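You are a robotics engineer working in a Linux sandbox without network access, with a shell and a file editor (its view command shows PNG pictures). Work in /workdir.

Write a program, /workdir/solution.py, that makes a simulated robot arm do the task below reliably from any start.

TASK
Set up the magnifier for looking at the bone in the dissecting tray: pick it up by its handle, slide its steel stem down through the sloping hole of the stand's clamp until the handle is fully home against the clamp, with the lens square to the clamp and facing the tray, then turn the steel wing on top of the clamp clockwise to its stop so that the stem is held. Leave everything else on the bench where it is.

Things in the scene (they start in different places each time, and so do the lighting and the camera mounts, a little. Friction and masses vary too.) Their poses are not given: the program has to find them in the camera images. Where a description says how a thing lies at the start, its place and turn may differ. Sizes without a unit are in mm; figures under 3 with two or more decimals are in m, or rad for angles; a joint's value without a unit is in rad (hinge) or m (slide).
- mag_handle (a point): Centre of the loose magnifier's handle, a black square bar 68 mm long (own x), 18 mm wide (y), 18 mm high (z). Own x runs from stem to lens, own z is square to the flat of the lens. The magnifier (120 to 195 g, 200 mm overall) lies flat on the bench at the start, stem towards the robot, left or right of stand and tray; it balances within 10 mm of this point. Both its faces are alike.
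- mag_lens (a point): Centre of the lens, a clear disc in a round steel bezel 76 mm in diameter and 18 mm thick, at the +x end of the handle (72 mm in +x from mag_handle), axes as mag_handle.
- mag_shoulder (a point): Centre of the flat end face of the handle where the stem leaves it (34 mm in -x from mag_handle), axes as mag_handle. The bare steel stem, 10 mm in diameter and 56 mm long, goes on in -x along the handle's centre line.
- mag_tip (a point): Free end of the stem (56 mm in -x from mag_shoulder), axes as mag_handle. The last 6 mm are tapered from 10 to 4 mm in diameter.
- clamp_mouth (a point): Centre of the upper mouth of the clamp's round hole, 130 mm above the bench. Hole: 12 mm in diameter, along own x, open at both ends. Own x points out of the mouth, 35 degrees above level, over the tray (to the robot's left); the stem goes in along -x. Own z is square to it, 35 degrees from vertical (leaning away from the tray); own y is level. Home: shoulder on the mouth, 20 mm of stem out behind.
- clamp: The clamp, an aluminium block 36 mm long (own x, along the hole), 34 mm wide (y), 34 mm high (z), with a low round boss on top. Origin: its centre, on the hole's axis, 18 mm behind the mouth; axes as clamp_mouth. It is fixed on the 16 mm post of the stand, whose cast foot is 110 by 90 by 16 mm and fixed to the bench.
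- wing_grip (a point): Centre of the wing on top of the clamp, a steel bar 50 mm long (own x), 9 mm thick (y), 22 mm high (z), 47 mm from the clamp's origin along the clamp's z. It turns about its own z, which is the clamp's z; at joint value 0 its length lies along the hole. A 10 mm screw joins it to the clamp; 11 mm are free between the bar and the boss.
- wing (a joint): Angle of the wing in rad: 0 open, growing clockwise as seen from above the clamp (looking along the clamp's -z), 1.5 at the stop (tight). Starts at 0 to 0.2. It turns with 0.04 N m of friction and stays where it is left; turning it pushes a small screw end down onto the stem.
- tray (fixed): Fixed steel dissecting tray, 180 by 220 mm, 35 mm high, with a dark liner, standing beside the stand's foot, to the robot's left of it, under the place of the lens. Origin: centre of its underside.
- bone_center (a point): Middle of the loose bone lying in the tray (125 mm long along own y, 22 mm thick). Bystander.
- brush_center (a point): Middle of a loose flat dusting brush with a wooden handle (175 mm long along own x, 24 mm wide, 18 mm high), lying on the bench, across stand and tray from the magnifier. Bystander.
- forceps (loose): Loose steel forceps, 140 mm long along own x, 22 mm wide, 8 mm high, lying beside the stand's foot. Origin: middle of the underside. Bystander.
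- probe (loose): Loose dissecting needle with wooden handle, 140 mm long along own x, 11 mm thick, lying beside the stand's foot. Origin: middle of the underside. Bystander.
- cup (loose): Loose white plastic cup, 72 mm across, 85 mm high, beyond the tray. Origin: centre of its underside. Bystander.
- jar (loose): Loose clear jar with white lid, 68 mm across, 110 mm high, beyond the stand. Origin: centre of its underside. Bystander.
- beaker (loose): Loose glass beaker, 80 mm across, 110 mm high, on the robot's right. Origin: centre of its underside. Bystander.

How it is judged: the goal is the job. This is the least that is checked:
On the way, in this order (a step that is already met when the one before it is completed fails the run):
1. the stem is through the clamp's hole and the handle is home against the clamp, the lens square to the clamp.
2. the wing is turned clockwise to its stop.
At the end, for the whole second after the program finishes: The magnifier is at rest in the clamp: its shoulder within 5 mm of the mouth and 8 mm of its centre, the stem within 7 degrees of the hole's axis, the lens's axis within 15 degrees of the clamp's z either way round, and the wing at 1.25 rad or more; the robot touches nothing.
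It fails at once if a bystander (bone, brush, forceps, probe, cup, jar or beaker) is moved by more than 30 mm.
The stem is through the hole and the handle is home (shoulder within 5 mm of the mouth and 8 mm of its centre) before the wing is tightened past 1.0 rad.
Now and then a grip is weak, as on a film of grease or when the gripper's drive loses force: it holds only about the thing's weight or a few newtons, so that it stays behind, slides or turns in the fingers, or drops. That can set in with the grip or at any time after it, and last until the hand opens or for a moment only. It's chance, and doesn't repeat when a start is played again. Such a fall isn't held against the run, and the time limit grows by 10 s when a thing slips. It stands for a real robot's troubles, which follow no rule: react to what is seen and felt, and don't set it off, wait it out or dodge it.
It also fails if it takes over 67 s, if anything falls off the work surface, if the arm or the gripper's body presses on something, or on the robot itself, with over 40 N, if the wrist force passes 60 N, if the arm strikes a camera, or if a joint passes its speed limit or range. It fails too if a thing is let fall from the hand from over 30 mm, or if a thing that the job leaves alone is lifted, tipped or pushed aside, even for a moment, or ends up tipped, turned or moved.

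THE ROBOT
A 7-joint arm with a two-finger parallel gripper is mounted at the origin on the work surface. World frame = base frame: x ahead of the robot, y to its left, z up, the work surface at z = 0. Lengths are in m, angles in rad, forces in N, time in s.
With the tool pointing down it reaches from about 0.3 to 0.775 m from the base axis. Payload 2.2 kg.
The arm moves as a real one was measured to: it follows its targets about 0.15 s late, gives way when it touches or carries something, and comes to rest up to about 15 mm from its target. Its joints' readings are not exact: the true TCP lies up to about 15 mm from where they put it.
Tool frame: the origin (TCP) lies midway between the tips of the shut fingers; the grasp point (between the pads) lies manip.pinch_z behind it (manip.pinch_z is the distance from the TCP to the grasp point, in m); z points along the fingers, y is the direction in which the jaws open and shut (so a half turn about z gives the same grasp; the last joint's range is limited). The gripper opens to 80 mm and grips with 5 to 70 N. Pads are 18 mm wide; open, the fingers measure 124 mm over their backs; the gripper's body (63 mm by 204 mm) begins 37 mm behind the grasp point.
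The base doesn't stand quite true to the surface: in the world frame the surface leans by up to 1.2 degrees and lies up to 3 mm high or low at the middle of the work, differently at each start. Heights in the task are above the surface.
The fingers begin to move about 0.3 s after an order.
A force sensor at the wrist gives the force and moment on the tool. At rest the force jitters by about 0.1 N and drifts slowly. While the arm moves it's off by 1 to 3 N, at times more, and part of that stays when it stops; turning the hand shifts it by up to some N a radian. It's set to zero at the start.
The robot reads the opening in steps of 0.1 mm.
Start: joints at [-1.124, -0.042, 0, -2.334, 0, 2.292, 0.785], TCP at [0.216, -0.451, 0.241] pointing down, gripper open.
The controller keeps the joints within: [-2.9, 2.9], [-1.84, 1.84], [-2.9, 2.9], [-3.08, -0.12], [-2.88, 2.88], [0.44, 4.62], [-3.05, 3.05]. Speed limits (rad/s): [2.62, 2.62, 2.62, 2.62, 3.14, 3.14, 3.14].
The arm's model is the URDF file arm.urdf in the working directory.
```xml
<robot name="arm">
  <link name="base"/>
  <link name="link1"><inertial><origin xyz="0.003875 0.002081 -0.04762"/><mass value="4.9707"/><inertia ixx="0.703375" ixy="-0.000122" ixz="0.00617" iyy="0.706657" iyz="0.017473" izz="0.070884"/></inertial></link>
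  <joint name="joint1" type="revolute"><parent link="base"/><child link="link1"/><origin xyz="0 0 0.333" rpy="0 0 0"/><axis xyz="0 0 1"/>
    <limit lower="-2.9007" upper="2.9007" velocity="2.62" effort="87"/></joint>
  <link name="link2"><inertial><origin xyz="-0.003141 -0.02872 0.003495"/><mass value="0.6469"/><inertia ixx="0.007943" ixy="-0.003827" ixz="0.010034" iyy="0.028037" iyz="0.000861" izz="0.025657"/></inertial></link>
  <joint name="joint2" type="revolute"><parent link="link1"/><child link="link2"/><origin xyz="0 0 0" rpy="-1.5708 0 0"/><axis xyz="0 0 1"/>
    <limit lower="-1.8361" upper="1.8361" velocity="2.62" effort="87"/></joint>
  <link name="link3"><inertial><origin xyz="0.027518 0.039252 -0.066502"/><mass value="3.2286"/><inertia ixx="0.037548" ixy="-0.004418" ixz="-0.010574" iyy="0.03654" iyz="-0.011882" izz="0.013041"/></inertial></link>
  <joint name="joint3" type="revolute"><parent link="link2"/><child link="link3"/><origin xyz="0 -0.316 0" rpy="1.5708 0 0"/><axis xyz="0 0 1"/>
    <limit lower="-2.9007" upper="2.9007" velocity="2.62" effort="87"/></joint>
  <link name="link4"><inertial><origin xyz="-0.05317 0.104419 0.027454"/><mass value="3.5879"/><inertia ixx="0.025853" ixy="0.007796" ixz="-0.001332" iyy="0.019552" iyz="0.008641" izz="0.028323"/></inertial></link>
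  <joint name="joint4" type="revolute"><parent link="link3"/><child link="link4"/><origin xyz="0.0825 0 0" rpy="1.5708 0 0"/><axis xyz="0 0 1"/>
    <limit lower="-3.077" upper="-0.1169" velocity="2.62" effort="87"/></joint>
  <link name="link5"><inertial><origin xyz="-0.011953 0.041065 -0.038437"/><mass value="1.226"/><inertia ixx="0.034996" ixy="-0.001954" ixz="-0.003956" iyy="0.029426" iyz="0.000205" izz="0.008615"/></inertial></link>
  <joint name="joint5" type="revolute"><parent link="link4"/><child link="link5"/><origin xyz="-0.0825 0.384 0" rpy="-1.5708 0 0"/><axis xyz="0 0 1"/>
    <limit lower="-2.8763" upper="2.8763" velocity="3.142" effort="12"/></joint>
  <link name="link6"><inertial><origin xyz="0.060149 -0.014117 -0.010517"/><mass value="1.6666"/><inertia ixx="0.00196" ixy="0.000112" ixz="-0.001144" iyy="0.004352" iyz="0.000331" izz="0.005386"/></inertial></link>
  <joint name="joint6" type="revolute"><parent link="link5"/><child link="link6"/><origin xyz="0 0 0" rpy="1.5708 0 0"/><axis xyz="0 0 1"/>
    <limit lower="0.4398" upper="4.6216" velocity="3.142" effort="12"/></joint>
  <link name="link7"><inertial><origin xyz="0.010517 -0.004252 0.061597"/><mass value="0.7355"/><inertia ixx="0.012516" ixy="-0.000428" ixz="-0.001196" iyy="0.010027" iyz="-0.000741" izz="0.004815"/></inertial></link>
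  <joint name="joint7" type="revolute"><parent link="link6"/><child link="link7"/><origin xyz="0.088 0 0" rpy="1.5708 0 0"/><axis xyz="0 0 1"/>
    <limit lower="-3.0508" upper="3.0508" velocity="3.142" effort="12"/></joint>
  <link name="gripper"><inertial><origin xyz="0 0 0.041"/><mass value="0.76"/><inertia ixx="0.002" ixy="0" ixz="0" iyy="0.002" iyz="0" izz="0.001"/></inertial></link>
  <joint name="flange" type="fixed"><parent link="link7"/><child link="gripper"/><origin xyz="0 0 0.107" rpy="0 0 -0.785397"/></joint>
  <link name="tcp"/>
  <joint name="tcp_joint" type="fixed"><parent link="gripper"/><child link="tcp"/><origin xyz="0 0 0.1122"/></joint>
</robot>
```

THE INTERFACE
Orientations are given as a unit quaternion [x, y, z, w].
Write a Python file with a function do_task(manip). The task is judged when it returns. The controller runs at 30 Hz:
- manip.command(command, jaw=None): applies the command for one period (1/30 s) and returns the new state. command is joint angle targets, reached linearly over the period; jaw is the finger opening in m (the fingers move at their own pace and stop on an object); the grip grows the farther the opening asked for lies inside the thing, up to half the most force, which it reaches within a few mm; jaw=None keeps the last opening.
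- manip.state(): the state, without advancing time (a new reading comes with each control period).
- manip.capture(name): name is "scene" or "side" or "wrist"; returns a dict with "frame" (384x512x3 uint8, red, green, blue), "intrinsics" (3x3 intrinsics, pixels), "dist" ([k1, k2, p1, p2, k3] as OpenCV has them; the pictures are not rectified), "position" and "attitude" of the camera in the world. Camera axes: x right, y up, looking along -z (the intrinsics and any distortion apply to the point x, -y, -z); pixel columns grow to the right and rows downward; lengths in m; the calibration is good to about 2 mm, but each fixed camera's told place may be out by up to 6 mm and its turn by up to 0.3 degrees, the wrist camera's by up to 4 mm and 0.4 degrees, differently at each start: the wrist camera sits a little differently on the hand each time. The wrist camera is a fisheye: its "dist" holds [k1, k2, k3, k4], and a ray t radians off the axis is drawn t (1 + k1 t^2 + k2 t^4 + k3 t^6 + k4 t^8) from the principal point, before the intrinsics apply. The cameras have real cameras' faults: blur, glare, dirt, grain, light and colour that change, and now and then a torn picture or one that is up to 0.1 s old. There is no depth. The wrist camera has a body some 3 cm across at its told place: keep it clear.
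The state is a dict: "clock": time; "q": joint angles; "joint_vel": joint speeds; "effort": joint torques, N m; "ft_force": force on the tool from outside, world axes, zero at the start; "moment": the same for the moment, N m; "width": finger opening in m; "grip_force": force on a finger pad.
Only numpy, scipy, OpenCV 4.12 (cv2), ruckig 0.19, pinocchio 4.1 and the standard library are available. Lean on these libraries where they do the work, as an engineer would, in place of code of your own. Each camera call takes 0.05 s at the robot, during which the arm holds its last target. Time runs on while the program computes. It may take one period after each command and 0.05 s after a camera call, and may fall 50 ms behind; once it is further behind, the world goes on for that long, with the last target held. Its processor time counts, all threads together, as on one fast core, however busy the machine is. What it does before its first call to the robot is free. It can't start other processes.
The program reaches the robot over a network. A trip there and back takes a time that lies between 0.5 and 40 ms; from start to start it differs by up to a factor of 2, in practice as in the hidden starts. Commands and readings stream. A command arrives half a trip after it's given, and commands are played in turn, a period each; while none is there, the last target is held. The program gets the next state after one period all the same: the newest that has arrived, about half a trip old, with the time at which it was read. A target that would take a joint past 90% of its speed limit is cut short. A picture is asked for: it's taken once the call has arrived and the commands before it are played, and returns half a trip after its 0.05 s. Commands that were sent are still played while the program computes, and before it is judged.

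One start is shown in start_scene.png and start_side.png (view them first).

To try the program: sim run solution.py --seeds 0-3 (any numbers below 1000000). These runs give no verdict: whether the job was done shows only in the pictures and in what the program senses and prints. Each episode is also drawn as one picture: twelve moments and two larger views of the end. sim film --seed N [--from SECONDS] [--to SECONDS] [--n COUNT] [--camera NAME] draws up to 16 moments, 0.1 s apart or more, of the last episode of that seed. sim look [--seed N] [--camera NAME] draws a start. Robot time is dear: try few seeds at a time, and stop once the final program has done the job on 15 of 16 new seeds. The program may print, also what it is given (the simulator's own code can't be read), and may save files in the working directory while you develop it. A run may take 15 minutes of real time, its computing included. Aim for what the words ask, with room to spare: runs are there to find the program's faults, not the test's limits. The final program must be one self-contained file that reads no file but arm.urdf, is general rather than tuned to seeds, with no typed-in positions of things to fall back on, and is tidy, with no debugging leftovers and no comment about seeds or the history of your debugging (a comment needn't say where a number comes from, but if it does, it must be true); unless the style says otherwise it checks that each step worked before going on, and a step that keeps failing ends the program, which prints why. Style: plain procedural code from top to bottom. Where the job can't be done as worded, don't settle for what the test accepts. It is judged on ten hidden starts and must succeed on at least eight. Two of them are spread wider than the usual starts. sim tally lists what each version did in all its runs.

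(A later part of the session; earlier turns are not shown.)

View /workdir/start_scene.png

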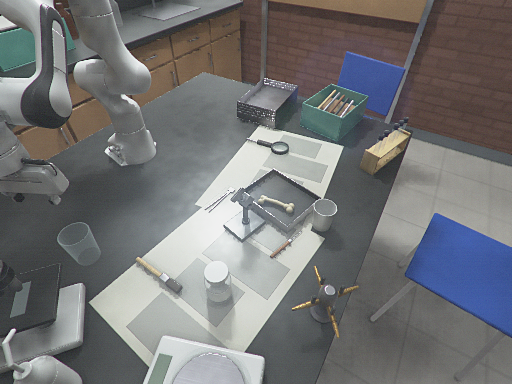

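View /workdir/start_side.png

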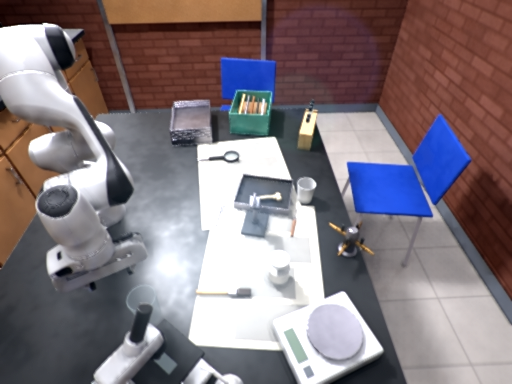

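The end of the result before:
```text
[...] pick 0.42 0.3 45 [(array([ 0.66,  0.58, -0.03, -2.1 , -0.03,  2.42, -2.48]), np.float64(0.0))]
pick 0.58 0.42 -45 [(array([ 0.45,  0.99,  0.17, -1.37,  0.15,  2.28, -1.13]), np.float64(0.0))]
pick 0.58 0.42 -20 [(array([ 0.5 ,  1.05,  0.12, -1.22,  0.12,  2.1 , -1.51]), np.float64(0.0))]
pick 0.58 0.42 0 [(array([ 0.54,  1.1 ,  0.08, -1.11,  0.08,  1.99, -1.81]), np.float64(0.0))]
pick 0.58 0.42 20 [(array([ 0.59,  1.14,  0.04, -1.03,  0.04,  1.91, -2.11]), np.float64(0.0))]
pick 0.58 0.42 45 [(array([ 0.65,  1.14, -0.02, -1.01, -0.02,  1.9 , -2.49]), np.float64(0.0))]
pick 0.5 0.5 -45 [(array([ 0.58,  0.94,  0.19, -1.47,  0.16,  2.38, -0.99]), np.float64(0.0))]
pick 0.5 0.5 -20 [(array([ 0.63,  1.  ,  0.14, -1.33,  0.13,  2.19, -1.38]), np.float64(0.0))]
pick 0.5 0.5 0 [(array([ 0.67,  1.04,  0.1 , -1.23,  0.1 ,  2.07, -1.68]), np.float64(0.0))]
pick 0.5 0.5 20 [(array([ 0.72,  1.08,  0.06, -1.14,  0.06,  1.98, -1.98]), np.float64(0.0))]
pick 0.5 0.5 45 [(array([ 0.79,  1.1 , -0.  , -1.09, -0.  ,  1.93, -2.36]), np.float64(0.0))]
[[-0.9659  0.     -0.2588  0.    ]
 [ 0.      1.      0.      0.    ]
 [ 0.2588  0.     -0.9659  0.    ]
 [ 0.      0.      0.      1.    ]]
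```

```bash
cd /workdir; cat > part_vision.py <<'EOF'
import cv2
import numpy as np
import pinocchio as pin
import ruckig
from scipy import fft, ndimage
from scipy.optimize import least_squares
from scipy.spatial.transform import Rotation

cv2.setNumThreads(1)
MM = 1e-3
DEG = np.pi / 180


# ---------------------------------------------------------------- frames

def shift(x=0.0, y=0.0, z=0.0):
    pose = np.eye(4)
    pose[:3, 3] = x, y, z
    return pose


def turn(axis, angle):
    pose = np.eye(4)
    pose[:3, :3] = Rotation.from_euler(axis, angle).as_matrix()
    return pose


def carry(pose, points):
    return points @ pose[:3, :3].T + pose[:3, 3]


def nudged(pose, delta):
    """The pose moved by delta = (shift, rotation vector), both in its own axes."""
    return pose @ pin.SE3(pin.exp3(np.array(delta[3:], float)), np.array(delta[:3], float)).homogeneous


def offset(pose, other):
    """The delta that takes pose to other."""
    between = inv(pose) @ other
    return np.r_[between[:3, 3], pin.log3(between[:3, :3])]


def heading(pose):
    return np.arctan2(pose[1, 0], pose[0, 0])


inv = np.linalg.inv


# ---------------------------------------------------------------- shapes of the things
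# A part is (kind, pose, half sizes). Round parts have their axis along their own z.

def box(pose, *size):
    return "box", pose, np.array(size) * MM / 2


def rod(pose, diameter, length):
    return "rod", pose, np.array([diameter, diameter, length]) * MM / 2


def cone(pose, base, top, length):
    return "cone", pose, np.array([base, top, length]) * MM / 2


def circle(pose, diameter):
    return "circle", pose, np.array([diameter, diameter, 0]) * MM / 2


def rim(pose, length, width):
    return "rim", pose, np.array([length, width, 0]) * MM / 2


def placed(pose, parts):
    return [(kind, pose @ own, half) for kind, own, half in parts]


Z_TO_X = turn("y", 90 * DEG)
SHOULDER = shift(x=-34 * MM)
TIP = shift(x=-90 * MM)
HANDLE = [box(shift(), 68, 18, 18)]
STEM = [rod(shift(x=-59 * MM) @ Z_TO_X, 10, 50), cone(shift(x=-87 * MM) @ Z_TO_X, 4, 10, 6)]
LENS = [rod(shift(x=72 * MM), 76, 18), circle(shift(72 * MM, 0, 9 * MM), 62)]
MAGNIFIER = HANDLE + STEM + LENS

# The stand's parts are given in the frame of the clamp's mouth.
FLOOR = turn("y", 35 * DEG) @ shift(z=-130 * MM)    # level, on the bench under the mouth
WING_HUB = shift(-18 * MM, 0, 47 * MM)
FOOT_X, TRAY_X = -15 * MM, 140 * MM
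HOLE = [circle(Z_TO_X, 12)]
CLAMP = [box(shift(x=-18 * MM), 36, 34, 34), rod(shift(-18 * MM, 0, 30.5 * MM), 10, 11)]
POST = [rod(FLOOR @ shift(FOOT_X, 0, 60 * MM), 16, 88)]
FOOT = [box(FLOOR @ shift(FOOT_X, 0, 8 * MM), 110, 90, 16)]
TRAY = [rim(FLOOR @ shift(TRAY_X, 0, 35 * MM), 178, 218)]
WING = [box(shift(), 50, 9, 22)]


def hand_parts(width):
    """Generous boxes round the gripper's body and fingers, in the tool frame."""
    fingers = [box(shift(0, side * (width / 2 + 14 * MM), -24 * MM), 24, 30, 52) for side in (-1, 1)]
    return fingers + [box(shift(z=-78 * MM), 40, 210, 66)]


def edges(part, eye, spacing):
    """Points on the edges and the silhouette of a part seen from eye, and their tangents."""
    kind, pose, half = part
    points, tangents = [], []

    def line(start, end):
        length = np.linalg.norm(end - start)
        count = max(2, int(length / spacing))
        points.append(start + np.outer((np.arange(count) + 1) / (count + 1), end - start))
        tangents.append(np.tile((end - start) / length, (count, 1)))

    def ring(radius, z):
        a = np.linspace(0, 2 * np.pi, max(8, int(2 * np.pi * radius / spacing)), endpoint=False)
        points.append(np.c_[radius * np.cos(a), radius * np.sin(a), np.full_like(a, z)])
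        tangents.append(np.c_[-np.sin(a), np.cos(a), np.zeros_like(a)])

    if kind in ("box", "rim"):
        corners = np.array([[-1, -1, 1], [1, -1, 1], [1, 1, 1], [-1, 1, 1]]) * half
        for a, b in zip(corners, np.roll(corners, 1, axis=0)):
            line(a, b)
            if kind == "box":
                line(a * [1, 1, -1], b * [1, 1, -1])
                line(a, a * [1, 1, -1])
    elif kind == "circle":
        ring(half[0], 0)
    else:
        x, y, _ = carry(inv(pose), eye)
        graze = np.arccos(min(1.0, half[1] / np.hypot(x, y)))
        for a in np.arctan2(y, x) + np.array([-graze, graze]):
            out = np.array([np.cos(a), np.sin(a), 0])
            line(out * half[0] - [0, 0, half[2]], out * half[1] + [0, 0, half[2]])
        if kind == "cone" or half[0] > half[2]:
            ring(half[0], -half[2])
        if half[0] > half[2]:
            ring(half[1], half[2])
    return carry(pose, np.vstack(points)), np.vstack(tangents) @ pose[:3, :3].T


def hidden(points, eye, parts):
    """Which of the points lie behind one of the solid parts."""
    behind = np.zeros(len(points), bool)
    for kind, pose, half in parts:
        if kind not in ("box", "rod"):
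            continue
        to_own = inv(pose)
        origin = carry(to_own, eye)
        ray = carry(to_own, points) - origin + 1e-12
        half = half - 0.3 * MM
        low, high = np.sort([(-half - origin) / ray, (half - origin) / ray], axis=0)
        if kind == "rod":
            a = (ray[:, :2] ** 2).sum(1)
            b = ray[:, :2] @ origin[:2]
            root = np.sqrt(np.maximum(b * b - a * (origin[:2] @ origin[:2] - half[0] ** 2), 0))
            low[:, 0], high[:, 0] = (-b - root) / a, (-b + root) / a
        enter, leave = low.max(1), high.min(1)
        behind |= (enter < leave) & (enter < 1) & (leave > 0)
    return behind


# ---------------------------------------------------------------- pictures

def make_view(shots, fisheye, blockers=()):
    """One grey picture from several shots of a still scene, with its camera."""
    shot = shots[-1]
    grey = np.mean([cv2.cvtColor(s["frame"], cv2.COLOR_RGB2GRAY) for s in shots], axis=0, dtype=np.float32)
    pose = shift(*shot["position"])
    pose[:3, :3] = Rotation.from_quat(shot["attitude"]).as_matrix() @ np.diag([1, -1, -1])
    return {"image": 60 * np.log(grey + 25), "pose": pose, "fisheye": fisheye, "blockers": list(blockers),
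            "intrinsics": np.array(shot["intrinsics"], float), "dist": np.array(shot["dist"], float)}


def project(view, points):
    """Pixels of world points, their derivatives by the points, and which are in the picture."""
    local = carry(inv(view["pose"]), points)
    ahead = local[:, 2] > (0.2 if view["fisheye"] else 0.6) * np.linalg.norm(local, axis=1)
    local[~ahead] = 0, 0, 1
    lens = np.zeros(3), np.zeros(3), view["intrinsics"], view["dist"]
    if view["fisheye"]:
        pixels, slopes = cv2.fisheye.projectPoints(local[None], *lens)
        slopes = slopes[:, 11:14]
    else:
        pixels, slopes = cv2.projectPoints(local, *lens)
        slopes = slopes[:, 3:6]
    pixels = pixels.reshape(-1, 2)
    inside = ahead & np.all((pixels > 3) & (pixels < np.array(view["image"].shape[::-1]) - 4), axis=1)
    return pixels, slopes.reshape(-1, 2, 3) @ view["pose"][:3, :3].T, inside


def gradient(image, blur):
    smooth = cv2.GaussianBlur(image, (0, 0), blur)
    return cv2.Scharr(smooth, -1, 1, 0, scale=1 / 32), cv2.Scharr(smooth, -1, 0, 1, scale=1 / 32)


def sample(image, pixels):
    return cv2.remap(image, pixels.astype(np.float32), None, cv2.INTER_LINEAR, borderMode=cv2.BORDER_REPLICATE)


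# ---------------------------------------------------------------- searching the bench for an outline

CELL = 4 * MM
MAP_CORNER = np.array([0.10, -0.72])
MAP_SHAPE = (360, 216)    # rows run along y, columns along x


def edge_map(view, height):
    """The picture laid flat on a level plane: its edge directions as complex numbers of size below 1."""
    rows, columns = MAP_SHAPE
    y, x = (np.mgrid[:rows // 4, :columns // 4] * 4 + 1.5) * CELL
    points = np.c_[x.ravel() + MAP_CORNER[0], y.ravel() + MAP_CORNER[1], np.full(x.size, height)]
    pixels, _, seen = project(view, points)
    seen &= ~hidden(points, view["pose"][:3, 3], view["blockers"])
    pixels = cv2.resize(pixels.reshape(*x.shape, 2), (columns, rows))
    seen = cv2.resize(seen.reshape(x.shape).astype(np.float32), (columns, rows)) > 0.99
    gx, gy = gradient(sample(cv2.GaussianBlur(view["image"], (0, 0), 0.6), pixels), 0.7)
    return seen * (gx + 1j * gy) / (np.hypot(gx, gy) + 3)


def outline_spectra(points, normals, yaws):
    """Spectra of an outline (complex points and normals) turned to each of the yaws."""
    stamps = np.zeros((len(yaws), *MAP_SHAPE), np.complex64)
    for stamp, yaw in zip(stamps, yaws):
        cells = points * np.exp(1j * yaw) / CELL
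        at = np.round(cells.imag).astype(int), np.round(cells.real).astype(int)
        np.add.at(stamp, at, normals(yaw) / len(points))
    return np.conj(fft.fft2(stamps))


def rectangle(centre, length, width):
    """Points round a rectangle and their outward normals, as complex numbers."""
    along = np.arange(-length / 2, length / 2, 2 * MM) + MM
    across = np.arange(-width / 2, width / 2, 2 * MM) + MM
    sides = [(along + 0.5j * width, 1j), (along - 0.5j * width, -1j),
             (1j * across + length / 2, 1), (1j * across - length / 2, -1)]
    return centre + np.concatenate([p for p, _ in sides]), np.concatenate([np.full(len(p), n, complex) for p, n in sides])


def magnifier_outline():
    points, normals = rectangle(0, 68 * MM, 18 * MM)
    keep = normals.real < 0.5
    around = np.exp(2j * np.pi * np.arange(80) / 80)
    return (np.r_[points[keep], 72 * MM + 39 * MM * around, 72 * MM + 29 * MM * around],
            np.r_[normals[keep], around, -around])


MAGNIFIER_YAWS = np.arange(-180, 180, 6) * DEG
STAND_YAWS = np.arange(39, 142, 3) * DEG
MAGNIFIER_POINTS, MAGNIFIER_NORMALS = magnifier_outline()
FOOT_POINTS, FOOT_NORMALS = rectangle(FOOT_X, 110 * MM, 90 * MM)
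TRAY_POINTS, TRAY_NORMALS = rectangle(TRAY_X, 180 * MM, 220 * MM)
MAGNIFIER_SPECTRA = outline_spectra(MAGNIFIER_POINTS, lambda yaw: MAGNIFIER_NORMALS * np.exp(1j * yaw), MAGNIFIER_YAWS)
FOOT_SPECTRA = outline_spectra(FOOT_POINTS, lambda yaw: FOOT_NORMALS * np.exp(1j * yaw), STAND_YAWS)
TRAY_SPECTRA = outline_spectra(TRAY_POINTS, lambda yaw: (TRAY_NORMALS * np.exp(1j * yaw)) ** 2, STAND_YAWS)


def match(field, spectra):
    return fft.ifft2(fft.fft2(field.astype(np.complex64)) * spectra).real


def best_place(scores, yaws):
    k, row, column = np.unravel_index(scores.argmax(), scores.shape)
    return shift(*(MAP_CORNER + CELL * np.array([column, row]))) @ turn("z", yaws[k]), scores.max()


def spot_magnifier(views):
    """Rough pose of the magnifier lying flat, and a score. The cameras may disagree by some cells."""
    scores = [match(edge_map(view, 12 * MM), MAGNIFIER_SPECTRA) for view in views]
    widened = [np.array([cv2.dilate(layer, np.ones((7, 7))) for layer in s]) for s in scores]
    pose, score = best_place(np.mean(widened, axis=0) + 0.1 * scores[0], MAGNIFIER_YAWS)
    return pose @ shift(z=9 * MM), score


def spot_stand(view):
    """Rough pose of the clamp's mouth from the outlines of the dark foot and of the tray, and a score."""
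    scores = match(edge_map(view, 16 * MM), FOOT_SPECTRA) + match(edge_map(view, 33 * MM) ** 2, TRAY_SPECTRA)
    pose, score = best_place(scores / 2, STAND_YAWS)
    return pose @ inv(FLOOR), score


# ---------------------------------------------------------------- fitting a shape to the edges in pictures

RANDOM = np.random.default_rng(0)


def visible_edges(view, pose, parts, step):
    """Pixels on the visible edges, about step apart, with their normals and their motion with the pose."""
    eye = view["pose"][:3, 3]
    own_eye = carry(inv(pose), eye)
    found = []
    for part in parts:
        pixel_size = np.linalg.norm(part[1][:3, 3] - own_eye) / view["intrinsics"][0, 0]
        sparseness = np.clip(part[2].max() / (25 * MM), 0.5, 3)
        found.append(edges(part, own_eye, step * pixel_size * sparseness))
    own, tangents = (np.vstack(column) for column in zip(*found))
    points = carry(pose, own)
    pixels, slopes, seen = project(view, points)
    seen &= ~hidden(own, own_eye, parts) & ~hidden(points, eye, view["blockers"])
    own, slopes = own[seen], slopes[seen] @ pose[:3, :3]
    along = np.einsum("nij,nj->ni", slopes, tangents[seen])
    normals = along[:, ::-1] * [1, -1] / (np.linalg.norm(along, axis=1, keepdims=True) + 1e-9)
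    return pixels[seen], normals, np.concatenate([slopes, np.cross(own[:, None], slopes)], axis=2)


def edge_field(view, blur):
    """Edge directions with doubled angles, so that dark on light and light on dark count alike."""
    if blur not in view:
        gx, gy = gradient(view["image"], blur)
        view[blur] = np.dstack([gx * gx - gy * gy, 2 * gx * gy]) / (gx * gx + gy * gy + (3 / blur) ** 2)[..., None]
    return view[blur]


def agreement(field, pixels, normals):
    """How well the picture's edges run along the shape's, up to 1, for each row of pixels."""
    doubled = np.c_[normals[:, 0] ** 2 - normals[:, 1] ** 2, 2 * normals[:, 0] * normals[:, 1]]
    return sample(field, pixels).reshape(len(pixels), -1) @ doubled.ravel().astype(np.float32) / len(normals)


def support(view, pose, parts, among=()):
    """How much of the parts' visible edges the picture bears out, up to 1."""
    view = {**view, "blockers": view["blockers"] + placed(pose, among)}
    pixels, normals, _ = visible_edges(view, pose, parts, 2)
    return float(agreement(edge_field(view, 1.0), pixels[None], normals)[0]) if len(pixels) > 5 else 0.0


def search_pose(view, guess, parts, spread):
    """Cross-entropy search for the best pose about a guess that is good to spread (six deviations)."""
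    pose, scatter = guess, np.diag(spread ** 2)
    for blur in (2.5, 1.6, 1.0):
        pixels, normals, motion = visible_edges(view, pose, parts, 4)
        if len(pixels) < 8:
            break
        motion = motion.reshape(-1, 6).T.astype(np.float32)
        start, mean = offset(guess, pose), np.zeros(6)
        for _ in range(3):
            deltas = RANDOM.multivariate_normal(mean, scatter, 600)
            moved = (deltas.astype(np.float32) @ motion).reshape(len(deltas), -1, 2) + pixels.astype(np.float32)
            scores = agreement(edge_field(view, blur), moved, normals) - 0.004 * (((deltas + start) / spread) ** 2).sum(1)
            best = deltas[np.argsort(scores)[-30:]]
            mean, scatter = best.mean(0), 1.3 * np.cov(best.T) + 0.15 * scatter
        pose = nudged(pose, mean)
    return pose


def edge_misses(view, pose, parts, reach):
    """How far the picture's nearest strong edge lies from each edge pixel, with weights and derivatives."""
    pixels, normals, motion = visible_edges(view, pose, parts, 2.5)
    if len(pixels) == 0:
        return np.zeros(0), np.zeros(0), np.zeros((0, 6))
    steps = np.arange(-reach, reach + 0.01, 0.25)
    across = pixels[:, None] + steps[:, None] * normals[:, None]
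    along = (normals[:, ::-1] * [1, -1])[:, None]
    gx, gy = gradient(view["image"], 0.7)
    slope = np.abs(sum(sample(gx, across + k * along) * normals[:, :1] + sample(gy, across + k * along) * normals[:, 1:]
                       for k in (-1, 0, 1))) / 3
    strength = slope / (slope + 2.5)
    peaks = (slope == ndimage.maximum_filter1d(slope, 5, axis=1)) * strength
    peaks[:, [0, -1]] = 0
    best = (peaks * np.exp(-(steps / reach) ** 2)).argmax(1)
    return steps[best], peaks[np.arange(len(best)), best] ** 2, np.einsum("ni,nij->nj", normals, motion)


def refine_pose(views, pose, parts, guess, spread):
    """Robust Gauss-Newton fit to a fraction of a pixel, held to the guess where the edges say little."""
    for reach in (3.0, 2.0, 2.0):
        misses, weights, slopes = (np.concatenate(c) for c in zip(*[edge_misses(v, pose, parts, reach) for v in views]))
        start, delta = offset(guess, pose), np.zeros(6)
        for _ in range(4):
            trust = weights / (1 + ((misses - slopes @ delta) / (reach / 3)) ** 2)
            delta = np.linalg.solve(slopes.T * trust @ slopes + np.diag(spread ** -2),
                                    slopes.T @ (trust * misses) - start / spread ** 2)
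        pose = nudged(pose, delta)
    return pose


def fit_pose(view, guess, parts, spread_mm, spread_deg):
    spread = np.r_[np.ones(3) * spread_mm * MM, np.ones(3) * spread_deg * DEG]
    return refine_pose([view], search_pose(view, guess, parts, spread), parts, guess, spread)
EOF
cat > dv.py <<'EOF'
import pickle,glob,time,cv2,numpy as np
np.set_printoptions(precision=2,suppress=True,linewidth=170)
def draw(S,view,frame,items,zoom=4,centre=None,size=(160,120),gain=1.0):
    P=[S.visible_edges(view,p,parts,2.5)[0] for p,parts in items]
    c=S.project(view,np.array([centre if centre is not None else items[0][0][:3,3]]))[0][0]
    x0=int(np.clip(c[0]-size[0]/2,0,512-size[0]));y0=int(np.clip(c[1]-size[1]/2,0,384-size[1]))
    im=cv2.resize(frame[y0:y0+size[1],x0:x0+size[0],::-1],None,fx=zoom,fy=zoom,interpolation=cv2.INTER_CUBIC)
    im=np.clip(im*gain,0,255).astype(np.uint8)
    for k,p in enumerate(P):
        for u in p: cv2.circle(im,tuple(np.round(((u-[x0,y0]+.5)*zoom-.5)*8).astype(int).tolist()),6,[(0,255,0),(0,0,255),(255,255,0),(255,0,255)][k%4],-1,cv2.LINE_AA,3)
    return im
def grid(ims,n,name):
    while len(ims)%n: ims.append(ims[0]*0)
    cv2.imwrite(name,np.vstack([np.hstack(ims[i:i+n]) for i in range(0,len(ims),n)]))
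EOF
cat > t1.py <<'EOF'
from dv import *
import part_vision as S
from part_vision import *
rec,log=pickle.load(open(sorted(glob.glob('d/ex1*'))[-1],'rb'))
V=[make_view([c],n=='wrist',placed(T,hand_parts(s['width'])) if n=='wrist' else []) for n,c,s,T in rec]
for vs in [[4],[0],[1],[3],[4,0,1]]:
    t=time.process_time(); p,s=spot_magnifier([V[i] for i in vs]); print(vs,p[:3,3]*1e3,heading(p)/DEG,s,time.process_time()-t)
ims=[]
for i in [3,4,7,9]:
    t=time.process_time(); p,s=spot_stand(V[i]); print(i,p[:3,3]*1e3,heading(p)/DEG,s,time.process_time()-t)
    t=time.process_time()
    f=fit_pose(V[i],p,FOOT,[8,8,3],[1,1,3]); tr=fit_pose(V[i],p,TRAY,[8,8,3],[1,1,3]); c=fit_pose(V[i],f,CLAMP+HOLE,[5,5,5],[1,1,1])
    print(time.process_time()-t,'tray',offset(f@FLOOR,tr@FLOOR)*1e3,'clamp',offset(f@FLOOR,c@FLOOR)*1e3,support(V[i],f,FOOT),support(V[i],tr,TRAY),support(V[i],c,CLAMP))
    ims.append(draw(S,V[i],rec[i][1]['frame'],[(f,FOOT+POST),(tr,TRAY),(c,CLAMP+HOLE)],size=(200,170)))
grid(ims,2,'m1.png')
EOF
python3 t1.py
```

View /workdir/m1.png

```text
[4] [ 480. -424.    9.] -36.0 0.5848305 0.23299738399999992
[0] [ 468. -408.    9.] -24.0 0.7843193 0.13402374900000003
[1] [ 472. -412.    9.] -24.0 0.8303526 0.13590896399999974
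[3] [ 472. -428.    9.] -29.999999999999996 0.71676445 0.14403880100000022
[4, 0, 1] [ 472. -420.    9.] -24.0 0.6661333 0.5442288360000003
3 [ 572. -160.  130.] 72.0 0.44622248 0.11863778999999974
0.0978690809999998 tray [12.15  4.91  3.42 15.68 12.78 -3.56] clamp [ 11.76   1.88   4.14 -15.86 -12.64   1.6 ] 0.622877836227417 0.6865602135658264 0.33574289083480835
4 [ 584. -136.  130.] 69.0 0.56652486 0.18148504600000015
0.07892244800000014 tray [  3.95   9.23   0.69  -6.59 -13.93 -24.93] clamp [-7.43  2.97  7.26 -0.21 -0.32  4.77] 0.6067928671836853 0.935856282711029 0.4856299161911011
7 [ 580. -148.  130.] 69.0 0.49298912 0.19145607500000006
0.05991572699999992 tray [ 17.67  12.48   6.37  14.41 -19.2  -47.06] clamp [-0.45 -0.13  2.45 -2.7  -2.03 -2.48] 0.6883819699287415 0.8859091997146606 0.4628644287586212
9 [ 584. -124.  130.] 69.0 0.527897 0.14381277400000014
0.09479552200000008 tray [ -7.54   8.62  -1.4   -0.15   8.47 -44.39] clamp [-15.68   1.33   4.86  -2.63 -13.46   5.8 ] 0.513630211353302 0.9322792291641235 0.501504123210907
```

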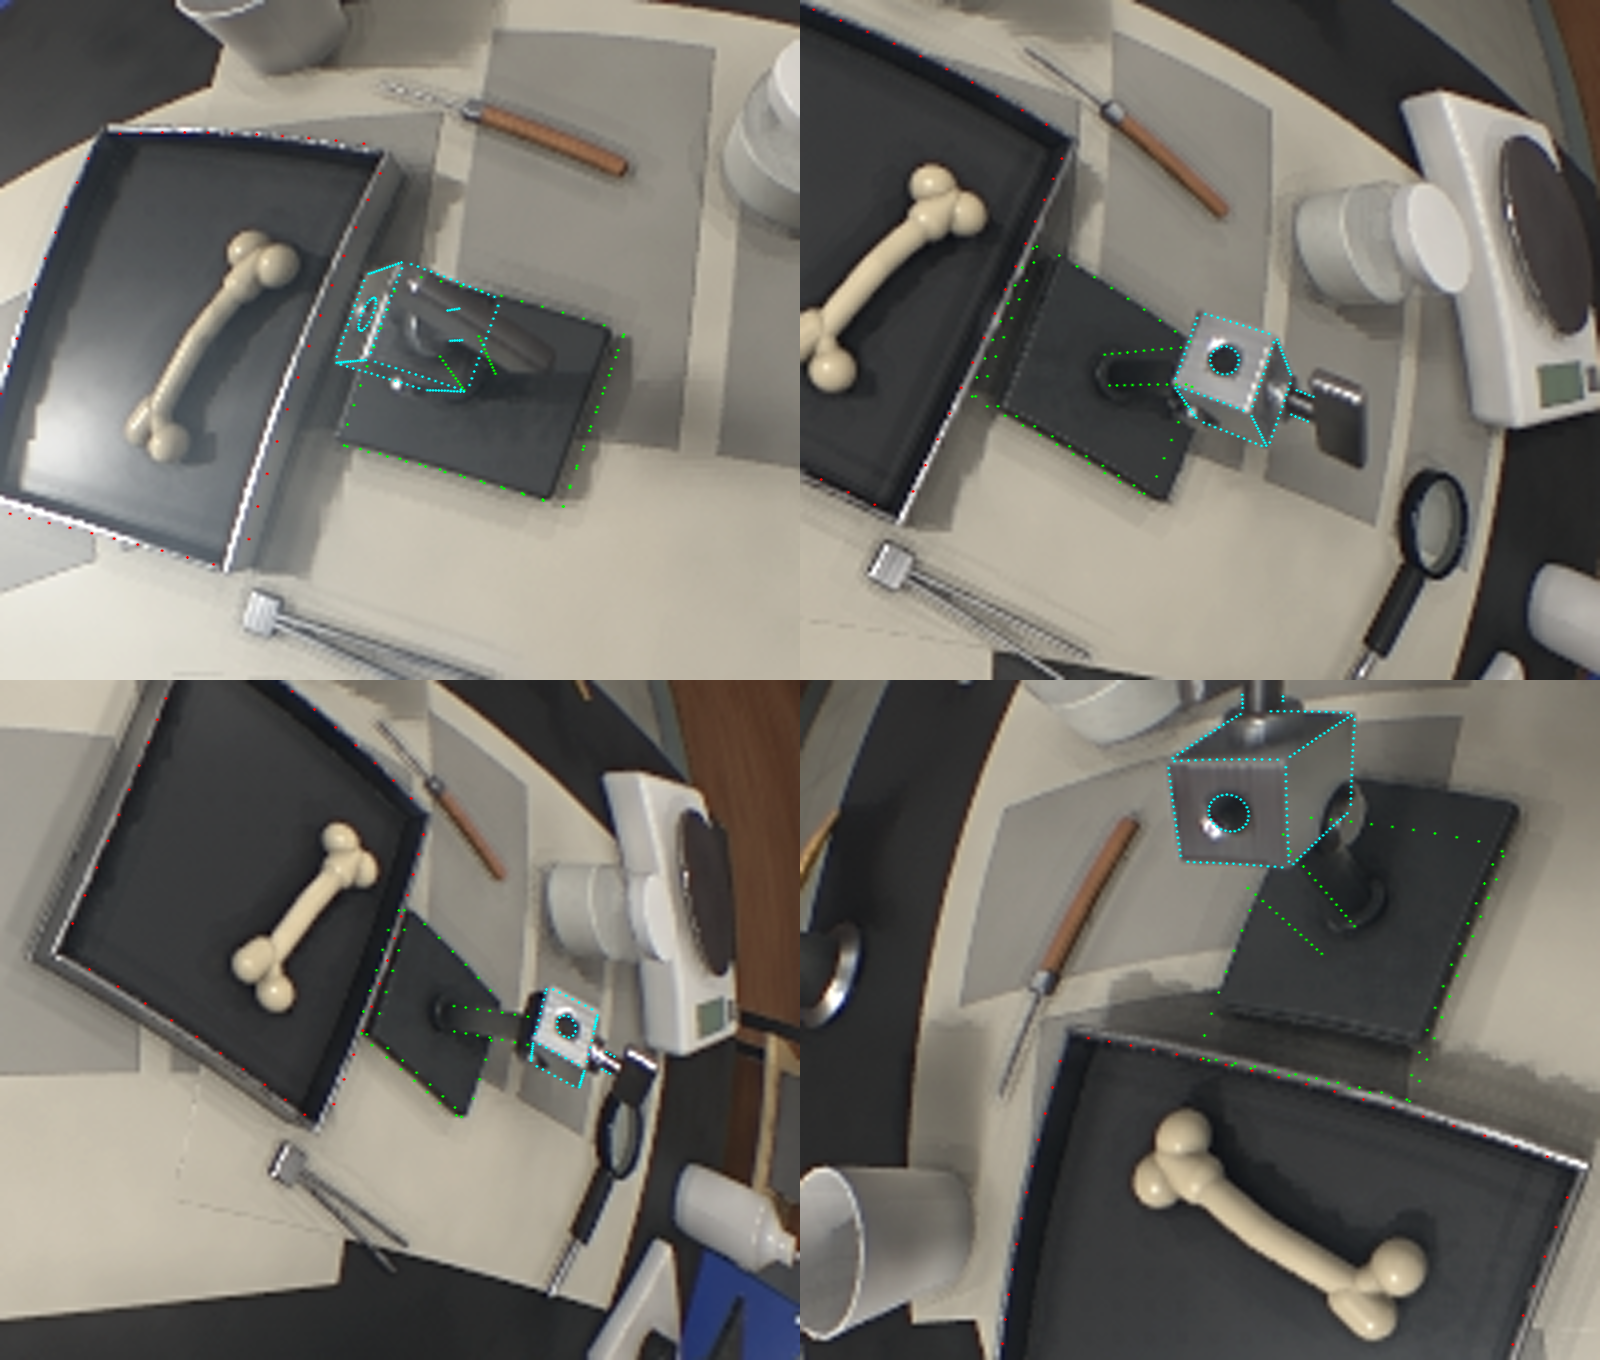

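```bash
cd /workdir; cat > ex2.py <<'EOF'
import pickle,time
def do_task(manip):
    rec={n:[manip.capture(n) for _ in range(2)] for n in ['scene','side','wrist']}
    pickle.dump(rec,open(f'd/fix_{time.time():.3f}.pkl','wb'))
    print(manip.state()['clock'])
EOF
time sim run ex2.py --seeds 0-15 | grep -v peaks | tr '\n' ' ' | cut -c1-1500; ls d
python3 - <<'EOF'
s=open('part_vision.py').read()
a=s.index('def visible_edges'); b=s.index('def search_pose')
s=s[:a]+'''def visible_edges(view, pose, parts, step):
    """Pixels about step apart on the visible edges: place, normal, motion with the pose, and whether dark inside.

    Of a dark part only the silhouette counts, and its normals point outwards.
    """
    eye = view["pose"][:3, 3]
    own_eye = carry(inv(pose), eye)
    found = []
    for part in parts:
        pixel_size = np.linalg.norm(part[1][:3, 3] - own_eye) / view["intrinsics"][0, 0]
        own, tangents = edges(part, own_eye, step * pixel_size * np.clip(part[2].max() / (25 * MM), 0.5, 1.5))
        if part[3]:
            aside = np.cross(tangents, own - own_eye)
            aside *= 0.5 * MM / np.linalg.norm(aside, axis=1, keepdims=True)
            outward = np.subtract(*[hidden(2 * (own + s * aside) - own_eye, own_eye, [part]) * 1 for s in (-1, 1)])
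            own, tangents = own[outward != 0], (tangents * outward[:, None])[outward != 0]
        found.append((own, tangents, np.full(len(own), part[3])))
    own, tangents, dark = (np.concatenate(column) for column in zip(*found))
    points = carry(pose, own)
    pixels, slopes, seen = project(view, points)
    seen &= ~hidden(own, own_eye, parts) & ~hidden(points, eye, view["blockers"])
    own, slopes = own[seen], slopes[seen] @ pose[:3, :3]
    along = np.einsum("nij,nj->ni", slopes, tangents[seen])
    normals = along[:, ::-1] * [1, -1] / (np.linalg.norm(along, axis=1, keepdims=True) + 1e-9)
    return pixels[seen], normals, np.concatenate([slopes, np.cross(own[:, None], slopes)], axis=2), dark[seen]


def edge_field(view, blur):
    """Edge directions: plain, and with doubled angles so that dark on light and light on dark count alike."""
    if blur not in view:
        gx, gy = gradient(view["image"], blur)
        square = gx * gx + gy * gy
        plain, doubled = 1 / np.sqrt(square + (12 / blur) ** 2), 1 / (square + (3 / blur) ** 2)
        view[blur] = cv2.merge([gx * plain, gy * plain, (gx * gx - gy * gy) * doubled, 2 * gx * gy * doubled])
    return view[blur]


def agreement(field, pixels, normals, dark):
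    """How well the picture's edges run along the shape's, up to 1, for each row of pixels."""
    x, y = normals.T
    wanted = np.c_[x * dark, y * dark, (x * x - y * y) * ~dark, 2 * x * y * ~dark].astype(np.float32)
    return sample(field, pixels).reshape(len(pixels), -1) @ wanted.ravel() / len(normals)


def support(view, pose, parts, among=()):
    """How much of the parts' visible edges the picture bears out, up to 1."""
    field = edge_field(view, 1.0)
    pixels, normals, _, dark = visible_edges({**view, "blockers": view["blockers"] + placed(pose, among)}, pose, parts, 2)
    return float(agreement(field, pixels[None], normals, dark)[0]) if len(pixels) > 5 else 0.0


'''+s[b:]
s=s.replace("pixels, normals, motion = visible_edges","pixels, normals, motion, dark = visible_edges")
s=s.replace("moved, normals) -","moved, normals, dark) -")
s=s.replace('''    slope = np.abs(sum(sample(gx, across + k * along) * normals[:, :1] + sample(gy, across + k * along) * normals[:, 1:]
                       for k in (-1, 0, 1))) / 3
    strength = slope / (slope + 2.5)
''','''    slope = sum(sample(gx, across + k * along) * normals[:, :1] + sample(gy, across + k * along) * normals[:, 1:]
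                for k in (-1, 0, 1)) / 3
    slope = np.where(dark[:, None], np.maximum(slope, 0), np.abs(slope))
    strength = slope / (slope + np.where(dark[:, None], 6, 2.5))
''')
s=s.replace('''def box(pose, *size):
    return "box", pose, np.array(size) * MM / 2''','''def box(pose, *size, dark=False):
    return "box", pose, np.array(size) * MM / 2, dark''')
s=s.replace('''def rod(pose, diameter, length):
    return "rod", pose, np.array([diameter, diameter, length]) * MM / 2''','''def rod(pose, diameter, length, dark=False):
    return "rod", pose, np.array([diameter, diameter, length]) * MM / 2, dark''')
s=s.replace("length]) * MM / 2\n","length]) * MM / 2, False\n").replace("0]) * MM / 2\n","0]) * MM / 2, False\n")
s=s.replace("[(kind, pose @ own, half) for kind, own, half in parts]","[(kind, pose @ own, half, dark) for kind, own, half, dark in parts]")
s=s.replace("kind, pose, half = part","kind, pose, half, _ = part").replace("for kind, pose, half in parts","for kind, pose, half, _ in parts")
s=s.replace("(kind, pose, half sizes)","(kind, pose, half sizes, dark)")
s=s.replace("68, 18, 18)","68, 18, 18, dark=True)").replace("110, 90, 16)","110, 90, 16, dark=True)")
s=s.replace("LENS = [rod(shift(x=72 * MM), 76, 18), circle(shift(72 * MM, 0, 9 * MM), 62)]","LENS = [rod(shift(x=72 * MM), 76, 18, dark=True)]")
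open('part_vision.py','w').write(s)
EOF
python3 t1.py
```

View /workdir/m1.png

```text
seed 0: ran (1.84 s)   printed:     0.525 seed 1: ran (1.84 s)   printed:     0.525 seed 2: ran (1.81 s)   printed:     0.4917 seed 3: ran (1.84 s)   printed:     0.525 seed 4: ran (1.8 s)   printed:     0.4833 seed 5: ran (1.84 s)   printed:     0.525 seed 6: ran (1.84 s)   printed:     0.525 seed 7: ran (1.83 s)   printed:     0.5167 seed 8: ran (1.77 s)   printed:     0.4583 seed 9: ran (1.79 s)   printed:     0.475 seed 10: ran (1.8 s)   printed:     0.4833 seed 11: ran (1.83 s)   printed:     0.5167 seed 12: ran (1.84 s)   printed:     0.525 seed 13: ran (1.8 s)   printed:     0.4833 seed 14: ran (1.82 s)   printed:     0.5 seed 15: ran (1.84 s)   printed:     0.525 16 run 
ex1_1799221137.pkl
fix_1799221666.811.pkl
fix_1799221667.315.pkl
fix_1799221667.852.pkl
fix_1799221668.749.pkl
fix_1799221674.264.pkl
fix_1799221674.652.pkl
fix_1799221675.956.pkl
fix_1799221677.796.pkl
fix_1799221683.416.pkl
fix_1799221683.454.pkl
fix_1799221684.445.pkl
fix_1799221687.202.pkl
fix_1799221691.965.pkl
fix_1799221692.071.pkl
fix_1799221693.299.pkl
fix_1799221695.390.pkl
[4] [ 480. -424.    9.] -36.0 0.5848305 0.23292399899999983
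[0] [ 468. -408.    9.] -24.0 0.7843193 0.16098329599999994
[1] [ 472. -412.    9.] -24.0 0.8303526 0.13912091000000015
[3] [ 472. -428.    9.] -29.999999999999996 0.71676445 0.13021178499999975
[4, 0, 1] [ 472. -420.    9.] -24.0 0.6661333 0.4981059509999999
3 [ 572. -160.  130.] 72.0 0.44622248 0.14858680199999963
0.10306907200000026 tray [ 14.27   6.77   1.56  17.49  17.47 -17.23] clamp [ 11.57   2.11   4.24 -16.   -12.93   2.04] 0.4583728313446045 0.7229967713356018 0.3377600312232971
4 [ 584. -136.  130.] 69.0 0.56652486 0.19909751899999995
0.09104815699999991 tray [  4.1   10.46   0.45 -30.39 -14.55 -19.8 ] clamp [-7.85  4.5   7.05 -2.5   1.29  6.31] 0.5012845396995544 0.9447659254074097 0.48529353737831116
7 [ 580. -148.  130.] 69.0 0.49298912 0.22025575199999992
0.0804485989999999 tray [ 15.39  11.73   1.17 -22.84 -27.36 -30.5 ] clamp [-1.59  2.41  2.23 -3.7  -2.82 -1.48] 0.3875926733016968 0.9200323820114136 0.462681382894516
9 [ 584. -124.  130.] 69.0 0.527897 0.16161612299999994
0.15581118699999985 tray [  9.95  11.79   4.33 -10.79 -11.58 -35.97] clamp [ -1.15   3.19   8.99  -7.   -15.38   6.55] 0.35102325677871704 0.9325807094573975 0.49497631192207336

real	0m35.943s
user	0m0.045s
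sys	0m0.025s
```

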